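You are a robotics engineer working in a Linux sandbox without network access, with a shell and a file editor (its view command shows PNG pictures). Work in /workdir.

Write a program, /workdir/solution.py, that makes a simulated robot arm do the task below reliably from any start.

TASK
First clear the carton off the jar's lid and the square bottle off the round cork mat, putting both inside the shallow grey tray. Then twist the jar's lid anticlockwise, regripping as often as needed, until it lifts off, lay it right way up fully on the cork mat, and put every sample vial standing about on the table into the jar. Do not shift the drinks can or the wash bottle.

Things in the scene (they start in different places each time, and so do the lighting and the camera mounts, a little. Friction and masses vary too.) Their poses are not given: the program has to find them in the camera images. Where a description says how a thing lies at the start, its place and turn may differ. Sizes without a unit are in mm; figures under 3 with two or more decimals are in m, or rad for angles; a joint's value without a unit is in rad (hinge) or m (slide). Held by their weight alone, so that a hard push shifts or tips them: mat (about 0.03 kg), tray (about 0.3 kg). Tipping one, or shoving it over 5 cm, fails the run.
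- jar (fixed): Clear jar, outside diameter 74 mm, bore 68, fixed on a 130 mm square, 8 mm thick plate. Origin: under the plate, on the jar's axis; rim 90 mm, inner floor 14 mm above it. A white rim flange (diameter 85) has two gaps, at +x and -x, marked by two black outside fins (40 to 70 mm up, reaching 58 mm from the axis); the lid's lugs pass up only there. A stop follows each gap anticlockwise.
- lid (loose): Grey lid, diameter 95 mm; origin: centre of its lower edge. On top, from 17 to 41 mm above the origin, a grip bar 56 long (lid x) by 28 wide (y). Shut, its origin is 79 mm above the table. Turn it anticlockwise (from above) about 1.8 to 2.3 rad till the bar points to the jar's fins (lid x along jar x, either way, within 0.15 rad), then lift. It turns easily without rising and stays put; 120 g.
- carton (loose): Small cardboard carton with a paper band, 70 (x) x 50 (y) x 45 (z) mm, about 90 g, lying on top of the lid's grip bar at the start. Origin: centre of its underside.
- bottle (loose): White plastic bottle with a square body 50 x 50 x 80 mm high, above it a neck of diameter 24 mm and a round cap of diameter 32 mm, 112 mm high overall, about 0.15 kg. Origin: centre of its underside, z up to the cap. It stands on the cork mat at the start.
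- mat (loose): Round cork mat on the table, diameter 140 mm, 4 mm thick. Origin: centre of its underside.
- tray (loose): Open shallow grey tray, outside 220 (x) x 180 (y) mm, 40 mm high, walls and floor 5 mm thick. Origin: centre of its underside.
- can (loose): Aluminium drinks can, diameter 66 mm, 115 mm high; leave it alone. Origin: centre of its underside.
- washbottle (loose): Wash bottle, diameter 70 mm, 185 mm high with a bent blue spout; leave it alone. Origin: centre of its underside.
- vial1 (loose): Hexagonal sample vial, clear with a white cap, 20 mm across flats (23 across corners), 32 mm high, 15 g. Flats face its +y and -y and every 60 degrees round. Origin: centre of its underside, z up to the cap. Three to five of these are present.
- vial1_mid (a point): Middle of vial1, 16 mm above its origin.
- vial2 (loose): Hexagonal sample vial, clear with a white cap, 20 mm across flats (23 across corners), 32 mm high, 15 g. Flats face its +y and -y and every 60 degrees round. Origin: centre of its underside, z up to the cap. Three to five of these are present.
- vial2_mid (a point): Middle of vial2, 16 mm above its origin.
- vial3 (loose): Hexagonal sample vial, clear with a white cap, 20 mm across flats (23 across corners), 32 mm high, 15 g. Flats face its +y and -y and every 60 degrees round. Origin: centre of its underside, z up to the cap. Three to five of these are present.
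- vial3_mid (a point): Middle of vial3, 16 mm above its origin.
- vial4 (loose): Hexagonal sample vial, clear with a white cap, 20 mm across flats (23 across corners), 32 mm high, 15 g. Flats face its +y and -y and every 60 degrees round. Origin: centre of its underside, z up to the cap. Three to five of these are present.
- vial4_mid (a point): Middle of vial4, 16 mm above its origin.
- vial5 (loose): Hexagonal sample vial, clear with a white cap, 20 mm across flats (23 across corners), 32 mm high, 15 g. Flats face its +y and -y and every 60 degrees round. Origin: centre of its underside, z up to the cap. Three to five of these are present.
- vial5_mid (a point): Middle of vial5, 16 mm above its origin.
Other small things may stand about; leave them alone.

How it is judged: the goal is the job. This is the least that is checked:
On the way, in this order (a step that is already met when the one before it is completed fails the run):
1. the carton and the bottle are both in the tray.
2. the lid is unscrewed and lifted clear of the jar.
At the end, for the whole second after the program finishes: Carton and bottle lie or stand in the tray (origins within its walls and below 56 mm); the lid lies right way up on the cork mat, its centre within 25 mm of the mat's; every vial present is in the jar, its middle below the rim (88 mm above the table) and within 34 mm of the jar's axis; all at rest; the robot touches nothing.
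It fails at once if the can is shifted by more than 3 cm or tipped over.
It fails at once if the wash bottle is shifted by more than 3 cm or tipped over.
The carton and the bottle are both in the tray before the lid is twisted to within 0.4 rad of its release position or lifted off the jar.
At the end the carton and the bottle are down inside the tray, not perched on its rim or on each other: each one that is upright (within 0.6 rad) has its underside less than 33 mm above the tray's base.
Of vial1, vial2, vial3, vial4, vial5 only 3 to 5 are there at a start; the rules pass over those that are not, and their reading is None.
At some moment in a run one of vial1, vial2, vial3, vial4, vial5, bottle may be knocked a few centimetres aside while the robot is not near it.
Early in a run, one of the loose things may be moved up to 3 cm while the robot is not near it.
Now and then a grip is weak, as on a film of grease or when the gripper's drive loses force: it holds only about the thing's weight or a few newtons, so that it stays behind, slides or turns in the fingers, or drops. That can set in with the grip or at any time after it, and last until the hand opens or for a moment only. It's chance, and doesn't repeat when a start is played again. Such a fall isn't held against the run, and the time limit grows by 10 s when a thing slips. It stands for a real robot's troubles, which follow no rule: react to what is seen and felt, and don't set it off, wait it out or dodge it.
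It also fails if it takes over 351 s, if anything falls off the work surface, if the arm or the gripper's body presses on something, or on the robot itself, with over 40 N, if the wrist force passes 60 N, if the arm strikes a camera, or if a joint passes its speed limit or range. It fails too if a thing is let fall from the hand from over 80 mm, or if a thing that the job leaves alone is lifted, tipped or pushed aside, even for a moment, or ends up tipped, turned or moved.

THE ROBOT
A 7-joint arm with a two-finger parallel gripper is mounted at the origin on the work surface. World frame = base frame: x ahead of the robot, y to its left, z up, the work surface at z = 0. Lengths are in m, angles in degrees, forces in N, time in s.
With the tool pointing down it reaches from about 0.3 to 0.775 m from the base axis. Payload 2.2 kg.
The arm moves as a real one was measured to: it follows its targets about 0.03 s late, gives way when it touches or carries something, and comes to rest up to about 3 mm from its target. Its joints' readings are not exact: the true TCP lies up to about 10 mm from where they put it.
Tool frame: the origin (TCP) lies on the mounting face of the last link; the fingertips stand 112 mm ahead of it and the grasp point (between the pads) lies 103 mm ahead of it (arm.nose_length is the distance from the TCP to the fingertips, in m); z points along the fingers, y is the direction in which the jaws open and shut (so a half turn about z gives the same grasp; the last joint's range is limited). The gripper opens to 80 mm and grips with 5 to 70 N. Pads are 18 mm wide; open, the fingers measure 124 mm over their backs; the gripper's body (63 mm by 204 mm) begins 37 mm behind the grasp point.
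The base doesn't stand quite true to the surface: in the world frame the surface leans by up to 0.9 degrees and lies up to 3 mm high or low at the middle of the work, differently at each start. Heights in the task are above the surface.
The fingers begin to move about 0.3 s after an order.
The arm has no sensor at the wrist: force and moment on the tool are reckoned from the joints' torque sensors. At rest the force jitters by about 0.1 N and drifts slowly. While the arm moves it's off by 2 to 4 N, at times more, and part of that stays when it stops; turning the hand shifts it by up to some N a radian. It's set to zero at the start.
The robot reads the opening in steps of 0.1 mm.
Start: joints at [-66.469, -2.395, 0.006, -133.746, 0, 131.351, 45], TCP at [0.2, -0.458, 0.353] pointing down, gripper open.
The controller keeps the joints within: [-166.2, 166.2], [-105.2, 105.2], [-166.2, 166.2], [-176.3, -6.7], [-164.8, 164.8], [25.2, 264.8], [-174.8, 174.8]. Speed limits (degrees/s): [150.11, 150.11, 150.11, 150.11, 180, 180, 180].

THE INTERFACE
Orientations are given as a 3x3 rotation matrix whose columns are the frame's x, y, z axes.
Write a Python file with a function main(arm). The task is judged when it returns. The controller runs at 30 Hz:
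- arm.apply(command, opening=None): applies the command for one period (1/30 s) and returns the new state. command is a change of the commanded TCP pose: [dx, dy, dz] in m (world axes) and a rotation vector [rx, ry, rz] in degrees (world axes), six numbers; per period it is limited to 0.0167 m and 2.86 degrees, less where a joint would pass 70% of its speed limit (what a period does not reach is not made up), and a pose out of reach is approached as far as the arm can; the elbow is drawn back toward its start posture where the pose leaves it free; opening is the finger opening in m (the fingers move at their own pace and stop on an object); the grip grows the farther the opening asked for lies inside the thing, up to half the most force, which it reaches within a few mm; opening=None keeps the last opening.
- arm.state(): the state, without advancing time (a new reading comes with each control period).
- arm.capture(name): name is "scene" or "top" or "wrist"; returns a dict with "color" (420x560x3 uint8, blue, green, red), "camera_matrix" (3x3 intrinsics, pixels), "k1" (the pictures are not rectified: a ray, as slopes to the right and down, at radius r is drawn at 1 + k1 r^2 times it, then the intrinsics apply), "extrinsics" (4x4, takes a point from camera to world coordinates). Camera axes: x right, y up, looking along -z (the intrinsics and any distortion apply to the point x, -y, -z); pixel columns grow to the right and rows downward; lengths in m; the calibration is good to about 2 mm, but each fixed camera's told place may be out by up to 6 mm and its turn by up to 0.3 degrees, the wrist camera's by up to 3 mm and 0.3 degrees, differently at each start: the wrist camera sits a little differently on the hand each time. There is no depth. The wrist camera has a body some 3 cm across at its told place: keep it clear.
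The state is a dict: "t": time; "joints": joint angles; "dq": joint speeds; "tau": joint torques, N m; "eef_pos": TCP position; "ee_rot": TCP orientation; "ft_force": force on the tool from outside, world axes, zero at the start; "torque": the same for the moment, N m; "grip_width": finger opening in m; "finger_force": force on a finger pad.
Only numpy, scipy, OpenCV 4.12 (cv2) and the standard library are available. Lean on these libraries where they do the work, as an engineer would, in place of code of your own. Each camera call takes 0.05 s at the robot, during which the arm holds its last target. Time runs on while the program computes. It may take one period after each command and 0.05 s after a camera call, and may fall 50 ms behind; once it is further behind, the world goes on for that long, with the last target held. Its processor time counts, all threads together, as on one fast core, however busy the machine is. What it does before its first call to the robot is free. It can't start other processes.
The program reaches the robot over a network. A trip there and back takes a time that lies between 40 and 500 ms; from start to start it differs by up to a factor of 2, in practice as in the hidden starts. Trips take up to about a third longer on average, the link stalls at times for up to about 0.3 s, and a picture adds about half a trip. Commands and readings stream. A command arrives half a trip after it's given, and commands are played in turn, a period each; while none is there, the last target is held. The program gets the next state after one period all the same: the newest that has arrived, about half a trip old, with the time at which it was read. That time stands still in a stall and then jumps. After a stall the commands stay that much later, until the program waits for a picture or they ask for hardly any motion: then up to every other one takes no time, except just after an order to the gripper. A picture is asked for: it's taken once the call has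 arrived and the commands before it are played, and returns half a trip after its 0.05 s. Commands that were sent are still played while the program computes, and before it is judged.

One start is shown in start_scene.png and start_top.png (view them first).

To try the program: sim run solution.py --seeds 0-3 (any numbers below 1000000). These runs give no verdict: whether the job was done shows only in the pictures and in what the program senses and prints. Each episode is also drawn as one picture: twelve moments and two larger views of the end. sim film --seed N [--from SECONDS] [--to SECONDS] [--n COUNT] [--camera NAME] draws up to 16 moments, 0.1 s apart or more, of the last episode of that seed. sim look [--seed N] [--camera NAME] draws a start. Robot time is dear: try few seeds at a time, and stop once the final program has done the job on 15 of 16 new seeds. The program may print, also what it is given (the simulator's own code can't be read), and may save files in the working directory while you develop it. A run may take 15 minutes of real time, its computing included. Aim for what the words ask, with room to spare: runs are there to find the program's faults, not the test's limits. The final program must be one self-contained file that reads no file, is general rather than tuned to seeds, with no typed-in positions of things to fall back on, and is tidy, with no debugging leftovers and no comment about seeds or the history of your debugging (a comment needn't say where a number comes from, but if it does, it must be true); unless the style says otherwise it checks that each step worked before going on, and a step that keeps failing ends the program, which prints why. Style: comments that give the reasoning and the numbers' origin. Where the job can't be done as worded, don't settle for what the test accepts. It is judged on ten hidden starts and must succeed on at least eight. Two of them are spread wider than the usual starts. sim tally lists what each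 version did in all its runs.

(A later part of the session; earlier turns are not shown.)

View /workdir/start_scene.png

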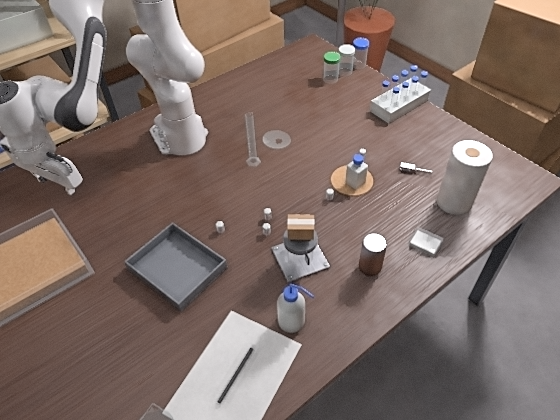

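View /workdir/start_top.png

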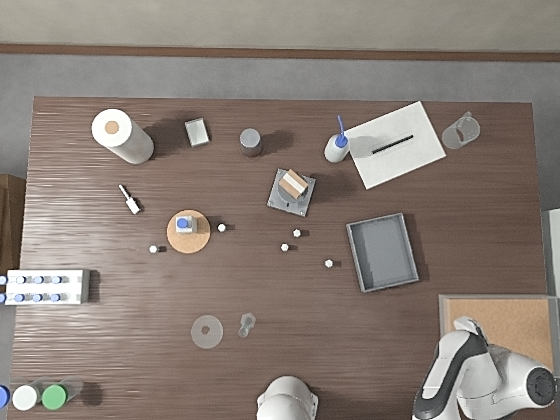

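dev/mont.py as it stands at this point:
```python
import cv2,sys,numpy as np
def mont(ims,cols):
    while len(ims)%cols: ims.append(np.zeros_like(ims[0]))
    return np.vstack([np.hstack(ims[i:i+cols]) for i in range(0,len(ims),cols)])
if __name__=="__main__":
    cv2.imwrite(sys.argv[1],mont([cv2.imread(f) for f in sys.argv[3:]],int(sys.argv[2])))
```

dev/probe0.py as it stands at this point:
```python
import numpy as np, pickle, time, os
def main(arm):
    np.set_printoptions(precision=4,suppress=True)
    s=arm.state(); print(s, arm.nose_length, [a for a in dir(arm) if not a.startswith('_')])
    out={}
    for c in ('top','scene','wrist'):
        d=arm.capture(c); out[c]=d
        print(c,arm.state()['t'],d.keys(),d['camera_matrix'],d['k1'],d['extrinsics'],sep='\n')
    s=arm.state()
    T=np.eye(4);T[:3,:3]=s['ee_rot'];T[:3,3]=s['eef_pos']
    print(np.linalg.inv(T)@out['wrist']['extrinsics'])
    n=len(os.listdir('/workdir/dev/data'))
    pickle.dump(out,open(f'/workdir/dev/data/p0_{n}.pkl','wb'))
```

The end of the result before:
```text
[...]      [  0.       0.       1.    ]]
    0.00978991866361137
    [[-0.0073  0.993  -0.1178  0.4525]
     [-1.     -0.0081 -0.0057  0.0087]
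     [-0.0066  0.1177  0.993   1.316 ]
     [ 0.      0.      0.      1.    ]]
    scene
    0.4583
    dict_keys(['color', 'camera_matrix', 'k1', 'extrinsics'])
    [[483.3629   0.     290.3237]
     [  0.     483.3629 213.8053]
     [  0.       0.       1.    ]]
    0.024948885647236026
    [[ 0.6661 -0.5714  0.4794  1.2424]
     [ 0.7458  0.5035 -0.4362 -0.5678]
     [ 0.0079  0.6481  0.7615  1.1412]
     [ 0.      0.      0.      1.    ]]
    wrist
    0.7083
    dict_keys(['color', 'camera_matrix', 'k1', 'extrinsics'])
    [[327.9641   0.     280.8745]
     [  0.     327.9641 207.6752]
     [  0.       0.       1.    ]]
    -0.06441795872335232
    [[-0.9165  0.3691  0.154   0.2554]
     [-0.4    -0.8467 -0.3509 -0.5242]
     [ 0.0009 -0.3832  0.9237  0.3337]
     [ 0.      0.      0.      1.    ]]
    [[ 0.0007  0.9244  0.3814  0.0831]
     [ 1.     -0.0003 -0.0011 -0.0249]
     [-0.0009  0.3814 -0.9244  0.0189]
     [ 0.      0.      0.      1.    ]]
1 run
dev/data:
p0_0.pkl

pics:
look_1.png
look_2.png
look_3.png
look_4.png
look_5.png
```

```bash
cd /workdir; rm dev/data/*; cat > dev/probe0.py <<'E'
import numpy as np, pickle, time, os
def main(arm):
    out={c:arm.capture(c) for c in ('top','scene')}
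    import hashlib
    n=hashlib.md5(out['top']['extrinsics'].tobytes()).hexdigest()[:6]
    print(n, round(arm.state()['t'],2))
    pickle.dump(out,open(f'/workdir/dev/data/p0_{n}.pkl','wb'))
E
time sim run dev/probe0.py --seeds 0-15 > dev/p0.log; python3 - <<'E'
import re,os
t=open('/workdir/dev/p0.log').read()
for s,h,tt in re.findall(r'seed (\d+):.*?printed:\s+(\w+) ([\d.]+)',t,re.S):
    os.rename(f'/workdir/dev/data/p0_{h}.pkl',f'/workdir/dev/data/s{s}.pkl'); print(s,tt,end='; ')
E
tail -5 dev/p0.log
```

```text
0 0.46; 1 0.38; 2 0.42; 3 0.35; 4 0.48; 5 0.52; 6 0.43; 7 0.46; 8 0.57; 9 0.56; 10 0.39; 11 0.33; 12 0.44; 13 0.53; 14 0.41; 15 0.4; seed 15: ran (1.76 s)
  peaks (forces smoothed over 0.04 s; joint_speed as a share of its limit): {'wrist_N': 0.05, 'joint_speed': 0.0}
  printed:
    d7626d 0.4
16 run

real	0m13.988s
user	0m0.031s
sys	0m0.004s
```

```bash
cd /workdir; cat > dev/geo.py <<'E'
import numpy as np, cv2, pickle
class View:
    def __init__(s,d):
        s.img=d['color']; s.K=np.array(d['camera_matrix']); s.k1=d['k1']; T=np.array(d['extrinsics'])
        s.R=T[:3,:3]*[1,-1,-1]; s.c=T[:3,3]
    def project(s,P):
        q=(np.asarray(P,float)-s.c)@s.R
        n=q[...,:2]/q[...,2:]
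        n=n*(1+s.k1*(n*n).sum(-1,keepdims=True))
        return n*[s.K[0,0],s.K[1,1]]+s.K[:2,2]
    def back(s,uv,z):
        d=(np.asarray(uv,float)-s.K[:2,2])/[s.K[0,0],s.K[1,1]]; n=d
        for _ in range(6): n=d/(1+s.k1*(n*n).sum(-1,keepdims=True))
        r=np.concatenate([n,np.ones_like(n[...,:1])],-1)@s.R.T
        return s.c+r*((z-s.c[2])/r[...,2:])
    def ortho(s,z,x0,x1,y0,y1,res):
        X,Y=np.meshgrid(np.arange(x1,x0,-res),np.arange(y1,y0,-res),indexing='ij')
        uv=s.project(np.dstack([X,Y,np.full_like(X,z)])).astype(np.float32)
        return cv2.remap(s.img,uv[...,0],uv[...,1],cv2.INTER_CUBIC)
E
python3 - <<'E'
import sys; sys.path.insert(0,'dev')
from geo import *; from mont import mont
ims=[]
for s in (0,2,5,9):
    d=pickle.load(open(f'dev/data/s{s}.pkl','rb'))
    im=View(d['top']).ortho(0,0.15,0.95,-0.55,0.55,0.00125)
    for x in np.arange(.2,.95,.1): cv2.putText(im,f'{x:.1f}-',(0,int((.95-x)/.00125)+4),0,.4,(0,255,255))
    for y in np.arange(-.5,.55,.1): cv2.putText(im,f'|{y:.1f}',(int((.55-y)/.00125),635),0,.4,(0,255,255))
    ims.append(im)
cv2.imwrite('dev/m0.png',mont(ims,2))
E
```

View /workdir/dev/m0.png

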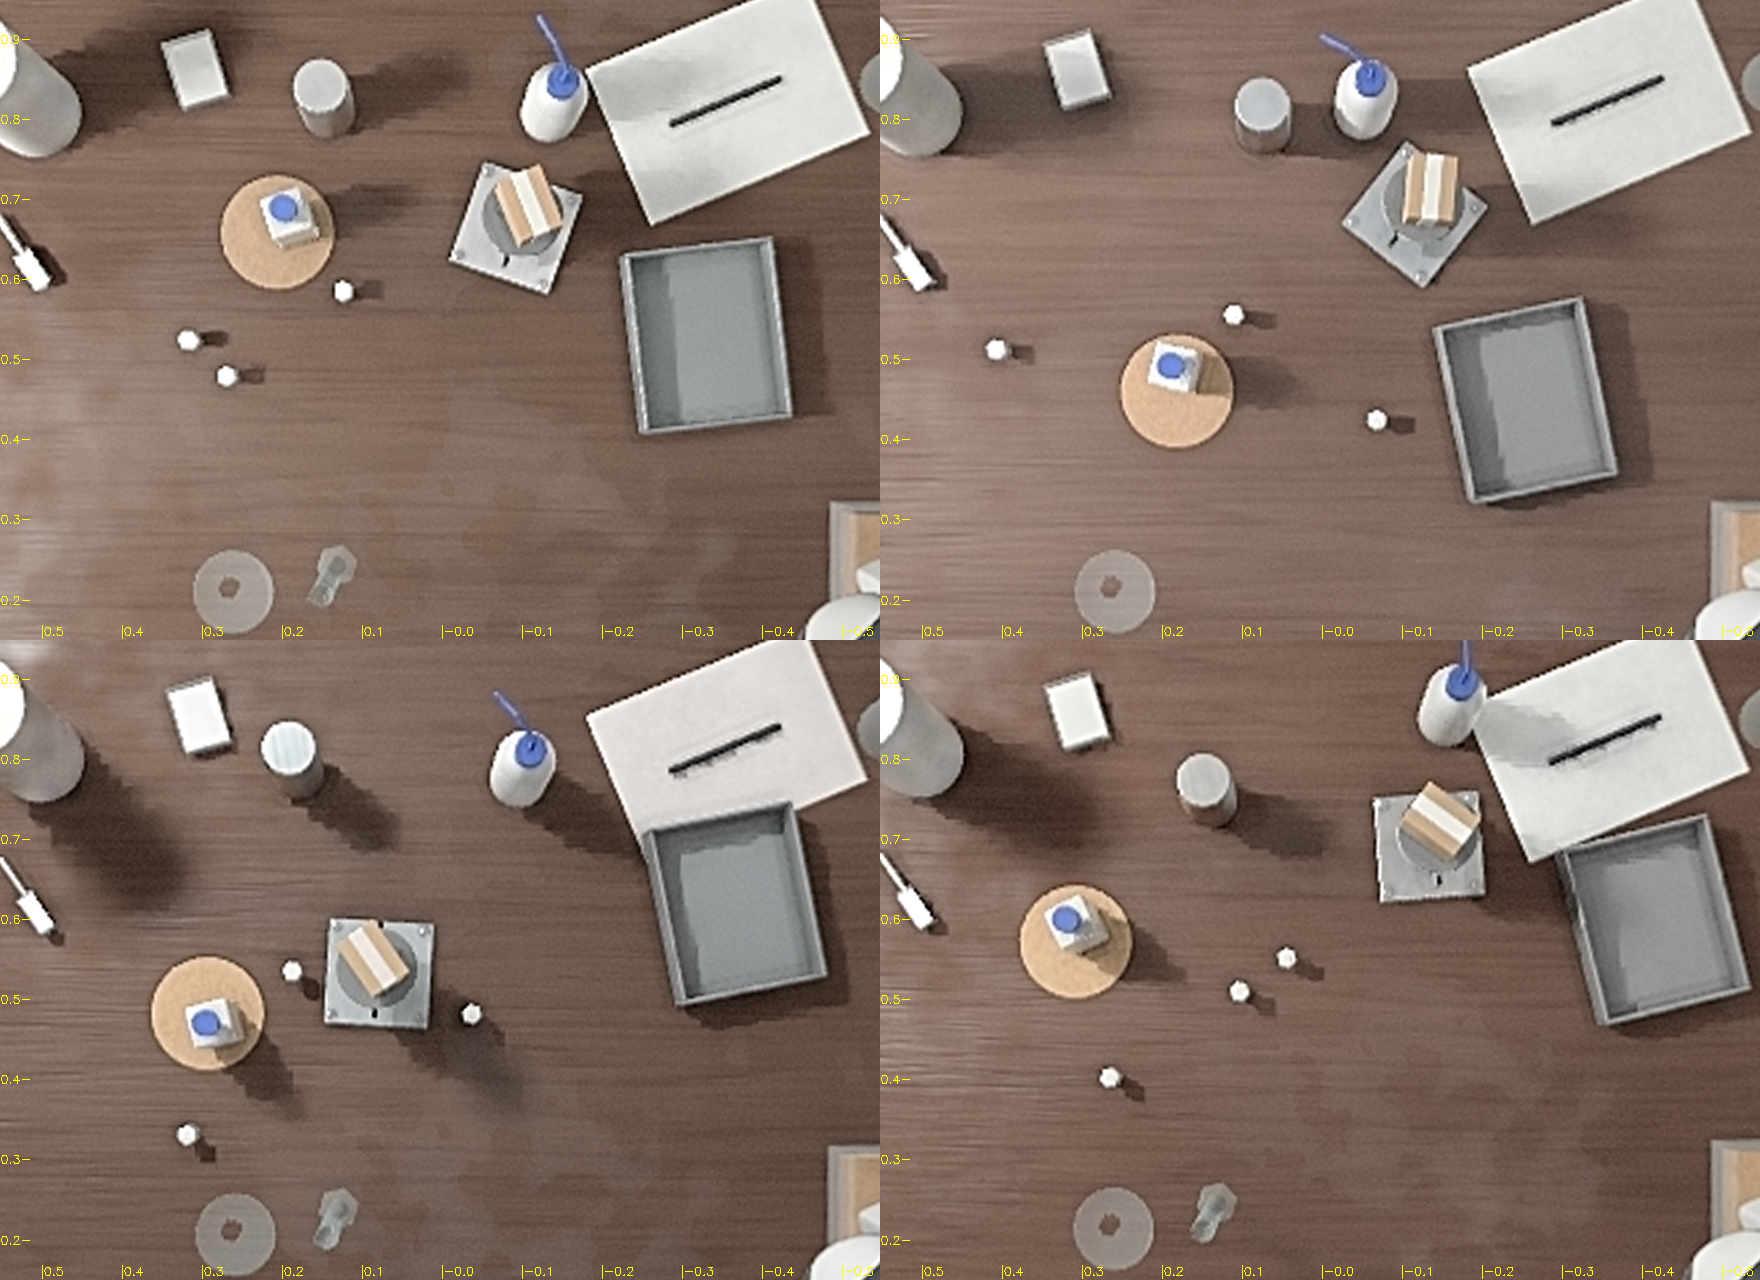

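```bash
cd /workdir; cat > dev/probe1.py <<'E'
import numpy as np, pickle
from scipy.spatial.transform import Rotation as Rot
def down(y):
    c,s=np.cos(y),np.sin(y); return np.array([[c,s,0],[s,-c,0],[0,0,-1.]])
class H:
    def __init__(s,arm):
        s.arm=arm; s.s=arm.state(); s.log=[]; s.p=s.pos(); s.yaw=np.arctan2(s.s['ee_rot'][1,0],s.s['ee_rot'][0,0]); s.pics=[]
    def pos(s): return s.s['eef_pos']+s.s['ee_rot'][:,2]*.103
    def step(s,d=np.zeros(6),o=None):
        s.s=s.arm.apply(d,o); s.log.append((s.p.copy(),s.yaw,s.s))
    def wait(s,t,o=None):
        for _ in range(int(t*30)): s.step(o=o)
    def move(s,p,yaw=None,v=.25,stop=None):
        p=np.array(p,float); yaw=s.yaw if yaw is None else np.radians(yaw)
        d=p-s.p; dy=yaw-s.yaw
        T=max(1.57*np.linalg.norm(d)/v,1.57*abs(dy)/1.3,np.sqrt(np.linalg.norm(d)*5/1.0),.2); n=int(T*30)+1
        for w in np.diff((1-np.cos(np.linspace(0,np.pi,n+1)))/2):
            s.p=s.p+d*w; s.yaw+=dy*w
            s.step(np.r_[d*w,0,0,np.degrees(dy*w)])
            if stop and stop(): return
    def snap(s,name,cam='wrist'):
        s.wait(.6); d=s.arm.capture(cam); s.s=s.arm.state(); d['state']=s.s; d['name']=name; s.pics.append(d)
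        print(name,round(s.s['t'],1),'err',(s.pos()-s.p)*1000,np.degrees(Rot.from_matrix(s.s['ee_rot']@down(s.yaw).T).as_rotvec()),'F',s.s['ft_force'],'q',s.s['joints'].round(),s.s['grip_width'])
def main(arm):
    np.set_printoptions(precision=2,suppress=True,linewidth=200)
    h=H(arm)
    h.move([.45,-.25,.25],-20); h.snap('tray')
    h.move([.60,-.115,.24],0); h.snap('carton0')
    h.move([.68,-.115,.24],0); h.snap('carton1'); h.snap('c1s','scene')
    h.move([.68,-.115,.24],90); h.snap('carton2')
    h.move([.68,-.115,.24],175); h.snap('carton3')
    h.move([.48,.18,.24],90);h.move([.48,.18,.19],20); h.snap('bottle')
    h.move([.425,-.065,.19],0);h.move([.425,-.065,.09],0); h.snap('vial0')
    h.move([.425,-.065,.09],90); h.snap('vial1')
    h.move([.425,-.065,.09],170); h.snap('vial2')
    h.move([.35,-.065,.09],0); h.snap('vial3')
    h.wait(1,0.0); h.snap('closed'); h.snap('cs','scene')
    h.move([.35,-.065,.03]); h.wait(.5); f0=h.s['ft_force'][2]
    for i in range(100):
        h.p[2]-=.0004; h.step(np.array([0,0,-.0004,0,0,0]))
        if h.s['ft_force'][2]-f0>12: break
    h.snap('touch'); h.snap('ts','scene')
    h.move([.35,-.065,.1]); h.wait(1,.04); h.snap('half')
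    pickle.dump((h.pics,h.log),open('/workdir/dev/data/p1.pkl','wb'))
E
sim run dev/probe1.py --seeds 2; python3 - <<'E'
import sys; sys.path.insert(0,'dev')
from geo import *; from mont import mont
P,L=pickle.load(open('dev/data/p1.pkl','rb'))
W=[p for p in P if p['name'] not in('c1s','cs','ts')]
cv2.imwrite('dev/m0.png',mont([p['color'] for p in W[:12]],3))
np.set_printoptions(precision=4,suppress=True,linewidth=200)
for p in W:
    s=p['state'];T=np.eye(4);T[:3,:3]=s['ee_rot'];T[:3,3]=s['eef_pos']
    M=np.linalg.inv(T)@p['extrinsics'];print(p['name'],M[:3,3],M[:3,2],M[:3,0])
E
```

View /workdir/dev/m0.png

```text
seed 2: ran (42.55 s)
  peaks (forces smoothed over 0.04 s; joint_speed as a share of its limit): {'wrist_N': 22.56, 'joint_speed': 0.44}
  printed:
    tray 2.9 err [-0.09 -0.17  0.01] [ 0.03 -0.11 -0.11] F [-0.19  0.89 -0.02] q [ -40.   -0.   11. -131.    0.  131.   36.] 0.08052000000000001
    carton0 5.2 err [ 0.25 -1.04 -0.94] [-0.09  0.03 -0.11] F [2.16 2.19 2.06] q [ -21.   16.   10. -111.   -4.  127.   37.] 0.08052000000000001
    carton1 6.7 err [ 0.68 -1.02 -0.59] [-0.06  0.06 -0.11] F [-0.44  1.94  0.34] q [-15.  30.   6. -90.  -3. 119.  37.] 0.08052000000000001
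    c1s 7.5 err [ 0.62 -0.99 -0.6 ] [-0.06  0.08 -0.11] F [-0.71  2.11  0.47] q [-13.  30.   5. -90.  -3. 119.  37.] 0.08052000000000001
    carton2 10.3 err [ 0.36 -0.97 -0.57] [-0.13  0.03 -0.1 ] F [-3.9   0.67 -0.51] q [-17.  30.   9. -90.  -5. 119. -52.] 0.08052000000000001
    carton3 12.9 err [ 0.67 -0.82 -0.54] [-0.05 -0.06 -0.11] F [-2.6  -1.69 -0.03] q [ -18.   30.   10.  -90.   -6.  119. -136.] 0.08052000000000001
    bottle 17.6 err [-0.12 -1.09  0.45] [ 0.04  0.15 -0.05] F [-0.94  1.17 -0.99] q [  18.    6.    3. -134.   -0.  139.   46.] 0.08052000000000001
    vial0 20.9 err [ 0.24 -0.91 -0.04] [ 0.03 -0.01 -0.08] F [-1.15  0.86 -1.67] q [  -3.    9.   -6. -151.    3.  160.   34.] 0.08052000000000001
    vial1 23.6 err [ 0.19 -0.95 -0.13] [-0.07  0.02 -0.08] F [-3.63  1.2   0.42] q [ -14.    9.    5. -151.   -2.  160.  -52.] 0.08052000000000001
    vial2 26.2 err [ 0.53 -0.82  0.46] [-0.06 -0.08 -0.09] F [-3.63 -1.59  0.  ] q [ -18.    9.    9. -151.   -4.  160. -131.] 0.08052000000000001
    vial3 30.9 err [ 0.46 -0.93 -0.18] [ 0.08  0.16 -0.04] F [-1.06  0.48  0.01] q [  -5.    1.   -6. -164.    0.  164.   34.] 0.08052000000000001
    closed 32.8 err [ 0.46 -0.9  -0.19] [ 0.08  0.16 -0.03] F [-1.1   0.38 -0.21] q [  -6.    1.   -4. -164.    0.  164.   34.] 0.00039600000000000003
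    cs 33.6 err [ 0.46 -0.9  -0.19] [ 0.09  0.16 -0.03] F [-1.07  0.67 -0.06] q [  -7.    1.   -4. -164.    0.  164.   34.] 0.00039600000000000003
    touch 37.9 err [-0.64 -0.97  5.84] [-0.06 -0.1   0.01] F [-6.44  2.28 20.62] q [ -10.   19.   -0. -160.    2.  180.   33.] 0.00039600000000000003
    ts 38.7 err [-0.65 -0.98  5.83] [-0.06 -0.1   0.01] F [-6.69  2.17 21.15] q [ -10.   19.   -0. -160.    2.  180.   33.] 0.00039600000000000003
    half 41.2 err [-0.08 -0.61  0.62] [ 0.1   0.08 -0.03] F [-0.32 -0.15 -1.42] q [ -10.   -2.   -1. -164.    0.  162.   34.] 0.039996000000000004
seed 2 drawn, picture: /workdir/pics/film_18_2.png
1 run
tray [ 0.0831 -0.0246  0.0189] [ 0.3814 -0.001  -0.9244] [ 0.0003  1.     -0.0009]
carton0 [ 0.0831 -0.0247  0.0189] [ 0.3814 -0.0011 -0.9244] [ 0.0006  1.     -0.001 ]
carton1 [ 0.0831 -0.0247  0.0189] [ 0.3814 -0.001  -0.9244] [ 0.0006  1.     -0.0008]
carton2 [ 0.0831 -0.0249  0.0189] [ 0.3814 -0.0011 -0.9244] [ 0.0007  1.     -0.0009]
carton3 [ 0.0832 -0.025   0.0189] [ 0.3814 -0.0012 -0.9244] [ 0.0006  1.     -0.001 ]
bottle [ 0.0831 -0.0248  0.0189] [ 0.3814 -0.001  -0.9244] [ 0.0006  1.     -0.0008]
vial0 [ 0.0832 -0.025   0.0188] [ 0.3814 -0.0012 -0.9244] [ 0.0007  1.     -0.001 ]
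vial1 [ 0.0831 -0.0249  0.0189] [ 0.3814 -0.0011 -0.9244] [ 0.0007  1.     -0.0009]
vial2 [ 0.0831 -0.025   0.0188] [ 0.3815 -0.001  -0.9244] [ 0.0006  1.     -0.0008]
vial3 [ 0.0831 -0.0249  0.0189] [ 0.3814 -0.0011 -0.9244] [ 0.0008  1.     -0.0009]
closed [ 0.0831 -0.0249  0.0189] [ 0.3814 -0.0011 -0.9244] [ 0.0007  1.     -0.0009]
touch [ 0.0831 -0.0248  0.0189] [ 0.3814 -0.0011 -0.9244] [ 0.0007  1.     -0.0009]
half [ 0.0831 -0.0249  0.0189] [ 0.3814 -0.0011 -0.9244] [ 0.0007  1.     -0.0009]
```

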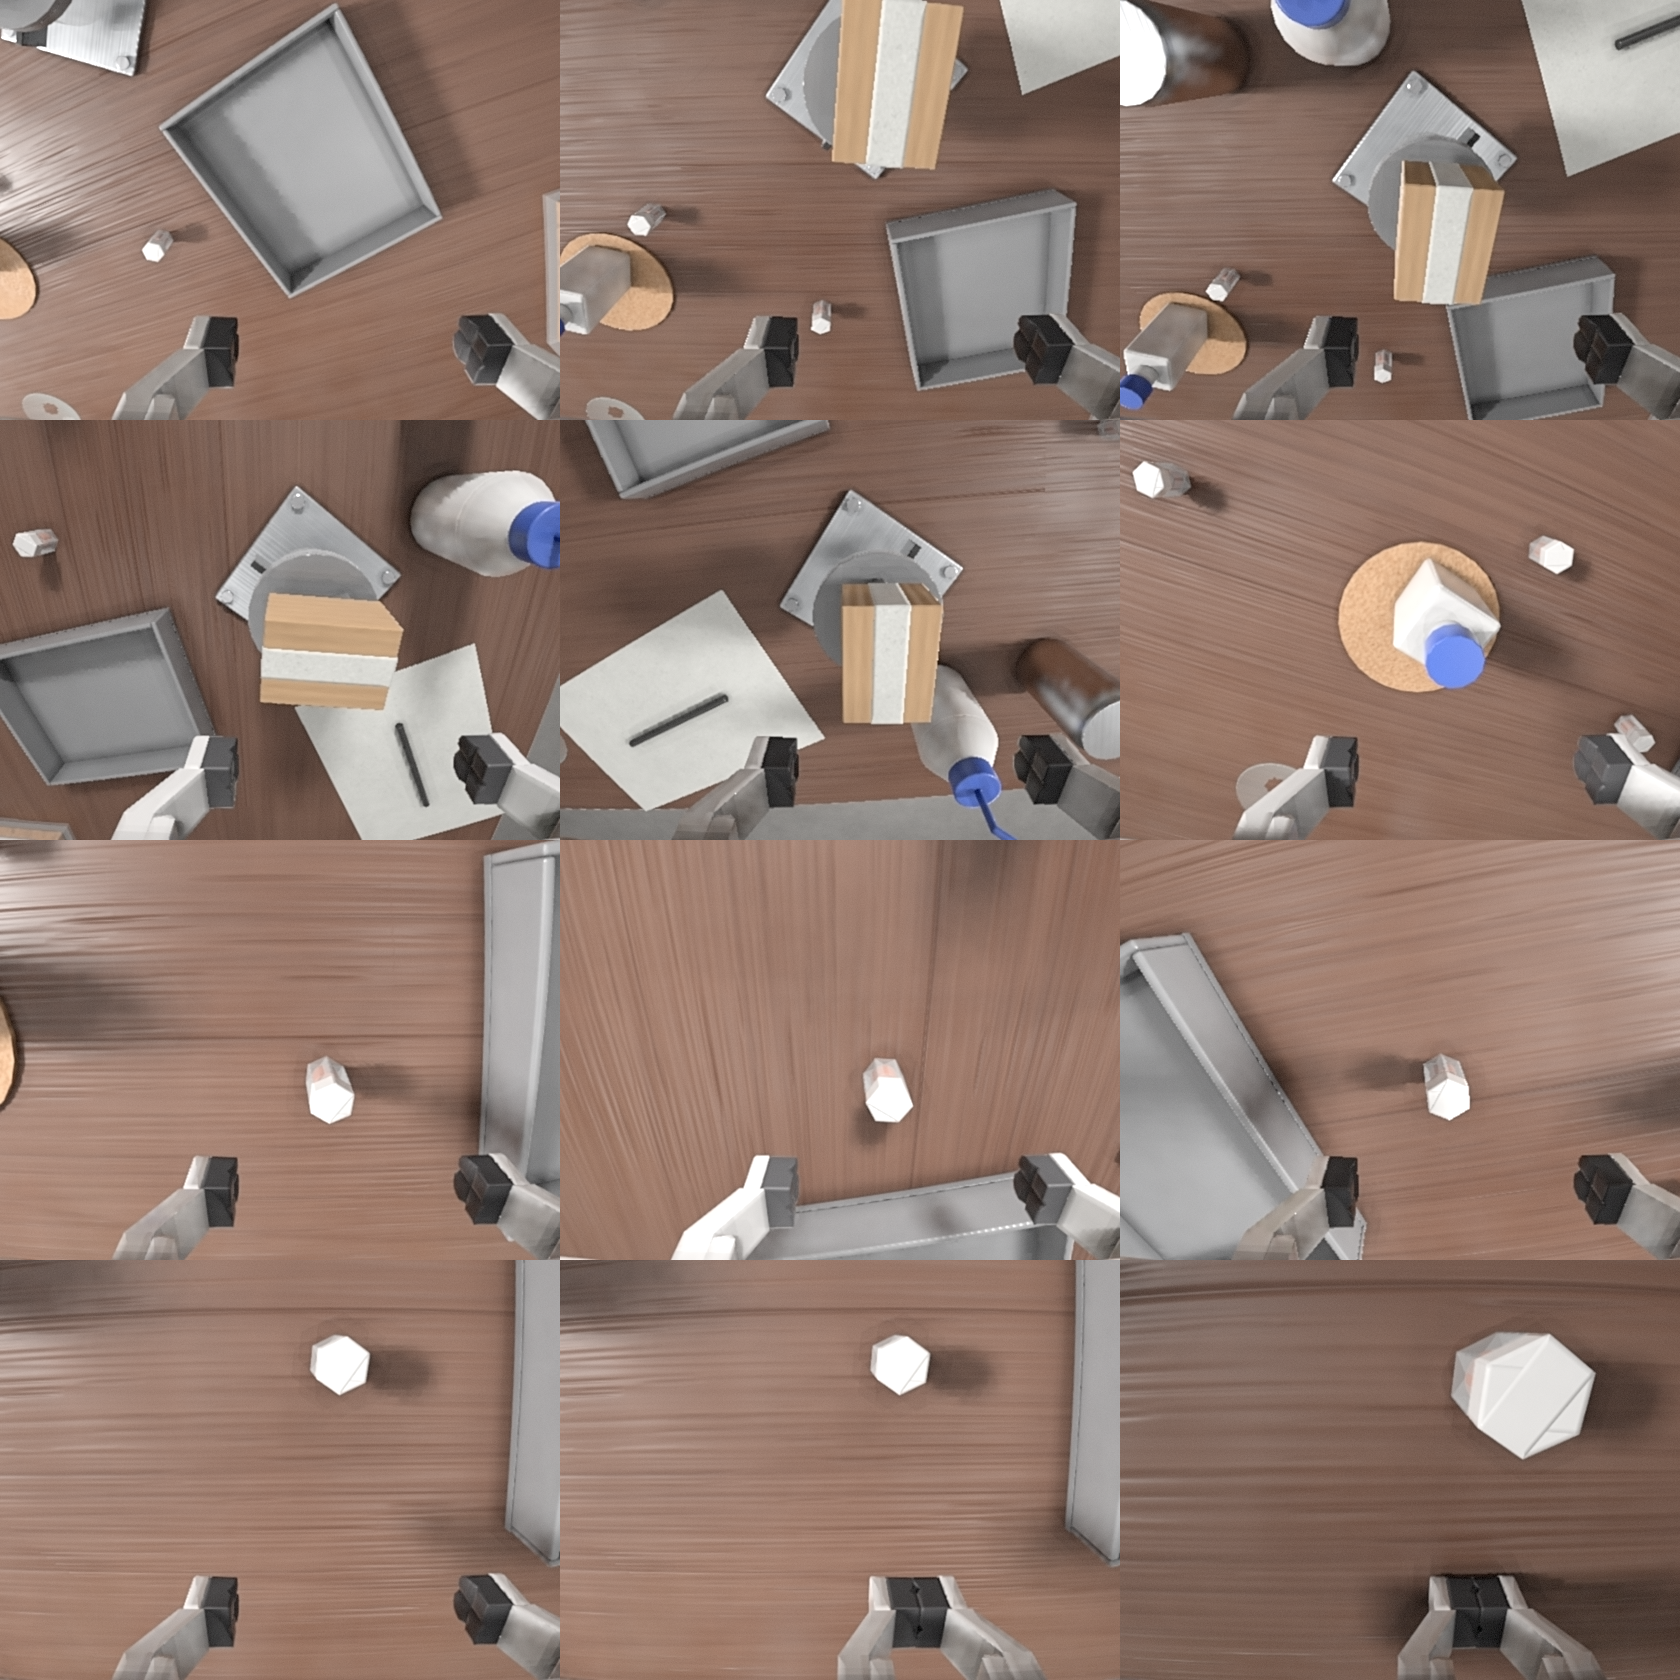

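```bash
cd /workdir; python3 - <<'E'
import sys; sys.path.insert(0,'dev')
from geo import *; from mont import mont
P,L=pickle.load(open('dev/data/p1.pkl','rb'))
D={p['name']:p for p in P}
np.set_printoptions(precision=4,suppress=True,linewidth=200)
ims=[View(D[n]).ortho(.034,.385,.465,-.105,-.025,.0002)[:400,:400] for n in('vial0','vial1','vial2','vial3')]
ims+=[View(D[n]).ortho(.165,.62,.74,-.175,-.055,.0003)[:400,:400] for n in('carton0','carton1','carton2','carton3')]
ims+=[View(D[n]).ortho(.008,.58,.78,-.215,-.015,.0005)[:400,:400] for n in('carton0','carton1','carton2','carton3')]
z=lambda n,x,y,w:cv2.resize(D[n]['color'][y:y+w,x:x+w],(400,400),interpolation=cv2.INTER_CUBIC)
ims+=[z('c1s',200,130,200),z('cs',140,60,200),z('carton3',320,220,200),z('carton0',0,220,200)]
for i in ims[:12]: cv2.drawMarker(i,(200,200),(0,0,255))
cv2.imwrite('dev/m0.png',mont(ims,4))
for p,y,s in L[-200:-60:4]: print(round(s['t'],2),p,(s['eef_pos']+s['ee_rot'][:,2]*.103),s['ft_force'],s['finger_force'])
E
```

View /workdir/dev/m0.png

```text
33.68 [ 0.35   -0.065   0.0895] [ 0.3505 -0.0659  0.0898] [-1.271   0.4101  0.0179] 0.0
33.82 [ 0.35   -0.065   0.0781] [ 0.3505 -0.0659  0.0898] [-1.0653  0.492  -0.1527] 0.0
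33.95 [ 0.35   -0.065   0.0572] [ 0.3494 -0.0657  0.0844] [-0.0978 -0.9622  1.8445] 0.0
34.08 [ 0.35   -0.065   0.0378] [ 0.3475 -0.0653  0.0617] [ 0.7535  1.9501 -0.2676] 0.0
34.21 [ 0.35  -0.065  0.03 ] [ 0.3485 -0.0654  0.039 ] [ 0.0455  1.7281 -1.7739] 0.0
34.34 [ 0.35  -0.065  0.03 ] [ 0.3495 -0.066   0.0281] [ 0.4152  1.1889 -2.0918] 0.0
34.47 [ 0.35  -0.065  0.03 ] [ 0.3509 -0.0663  0.0296] [ 1.2419  0.9411 -0.9326] 0.0
34.62 [ 0.35  -0.065  0.03 ] [ 0.3506 -0.066   0.0302] [ 0.3205  1.2168 -1.3738] 0.0
34.74 [ 0.35   -0.065   0.0296] [ 0.3504 -0.0659  0.0301] [ 0.1813  1.2769 -1.4628] 0.0
34.88 [ 0.35  -0.065  0.028] [ 0.3504 -0.066   0.0301] [ 0.2155  1.1234 -1.4557] 0.0
35.02 [ 0.35   -0.065   0.0264] [ 0.3504 -0.0659  0.03  ] [ 0.1628  1.0583 -1.3376] 0.0
35.14 [ 0.35   -0.065   0.0248] [ 0.3496 -0.0658  0.0288] [ 0.0643  1.1997 -1.4785] 0.0
35.28 [ 0.35   -0.065   0.0232] [ 0.3493 -0.0658  0.0268] [ 0.7952  1.1476 -0.9781] 0.0
35.42 [ 0.35   -0.065   0.0216] [ 0.3495 -0.0659  0.0253] [ 0.6447  0.562  -1.3867] 0.0
35.53 [ 0.35  -0.065  0.02 ] [ 0.3494 -0.0659  0.0239] [ 0.4794  1.1366 -1.1313] 0.0
35.68 [ 0.35   -0.065   0.0184] [ 0.3494 -0.0659  0.0221] [ 1.8106  1.0415 -1.089 ] 0.0
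35.82 [ 0.35   -0.065   0.0168] [ 0.3494 -0.0659  0.0205] [ 1.642   1.4575 -0.7006] 0.0
35.95 [ 0.35   -0.065   0.0152] [ 0.3494 -0.0659  0.0189] [ 1.9667  0.9715 -1.2904] 0.0
36.08 [ 0.35   -0.065   0.0136] [ 0.3494 -0.066   0.0173] [ 1.3842  1.5868 -1.2507] 0.0
36.22 [ 0.35  -0.065  0.012] [ 0.3494 -0.066   0.0157] [ 0.8395  1.6414 -1.1959] 0.0
36.34 [ 0.35   -0.065   0.0104] [ 0.3494 -0.066   0.0142] [ 0.39    1.9923 -0.8992] 0.0
36.48 [ 0.35   -0.065   0.0088] [ 0.3494 -0.066   0.0125] [-0.5308  1.4768 -0.3621] 0.0
36.62 [ 0.35   -0.065   0.0072] [ 0.3494 -0.066   0.0109] [-0.517   1.0406 -0.5648] 0.13477121807476067
36.74 [ 0.35   -0.065   0.0056] [ 0.3495 -0.066   0.0108] [-3.1643  1.557   7.4506] 3.9407220765497186
36.87 [ 0.35   -0.065   0.0048] [ 0.3494 -0.066   0.0107] [-4.7632  1.9311 13.4509] 7.137716324296779
37.01 [ 0.35   -0.065   0.0048] [ 0.3494 -0.066   0.0106] [-6.3637  2.2828 20.2082] 10.371622170448518
37.15 [ 0.35   -0.065   0.0048] [ 0.3494 -0.066   0.0106] [-6.2978  2.1872 19.8959] 10.261055592458206
37.28 [ 0.35   -0.065   0.0048] [ 0.3494 -0.066   0.0106] [-6.3758  2.3072 20.2166] 10.346451308761289
37.42 [ 0.35   -0.065   0.0048] [ 0.3494 -0.066   0.0106] [-6.4386  2.2899 20.1564] 10.420603377358475
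37.98 [ 0.35   -0.065   0.0048] [ 0.3494 -0.066   0.0106] [-6.418   2.2524 20.7316] 10.543688585260043
38.12 [ 0.35   -0.065   0.0048] [ 0.3494 -0.066   0.0106] [-6.4133  2.3579 20.3499] 10.588235992074715
38.24 [ 0.35   -0.065   0.0048] [ 0.3494 -0.066   0.0106] [-6.5763  2.2189 20.7947] 10.649693707312053
38.38 [ 0.35   -0.065   0.0048] [ 0.3493 -0.066   0.0106] [-6.627   2.2812 21.1214] 10.704444931509443
38.73 [ 0.35   -0.065   0.0069] [ 0.3494 -0.066   0.0106] [-6.6017  2.2347 21.1451] 10.806686905575589
38.87 [ 0.35   -0.065   0.0227] [ 0.3494 -0.066   0.0107] [-5.1285  1.679  13.2447] 6.85933835873584
```

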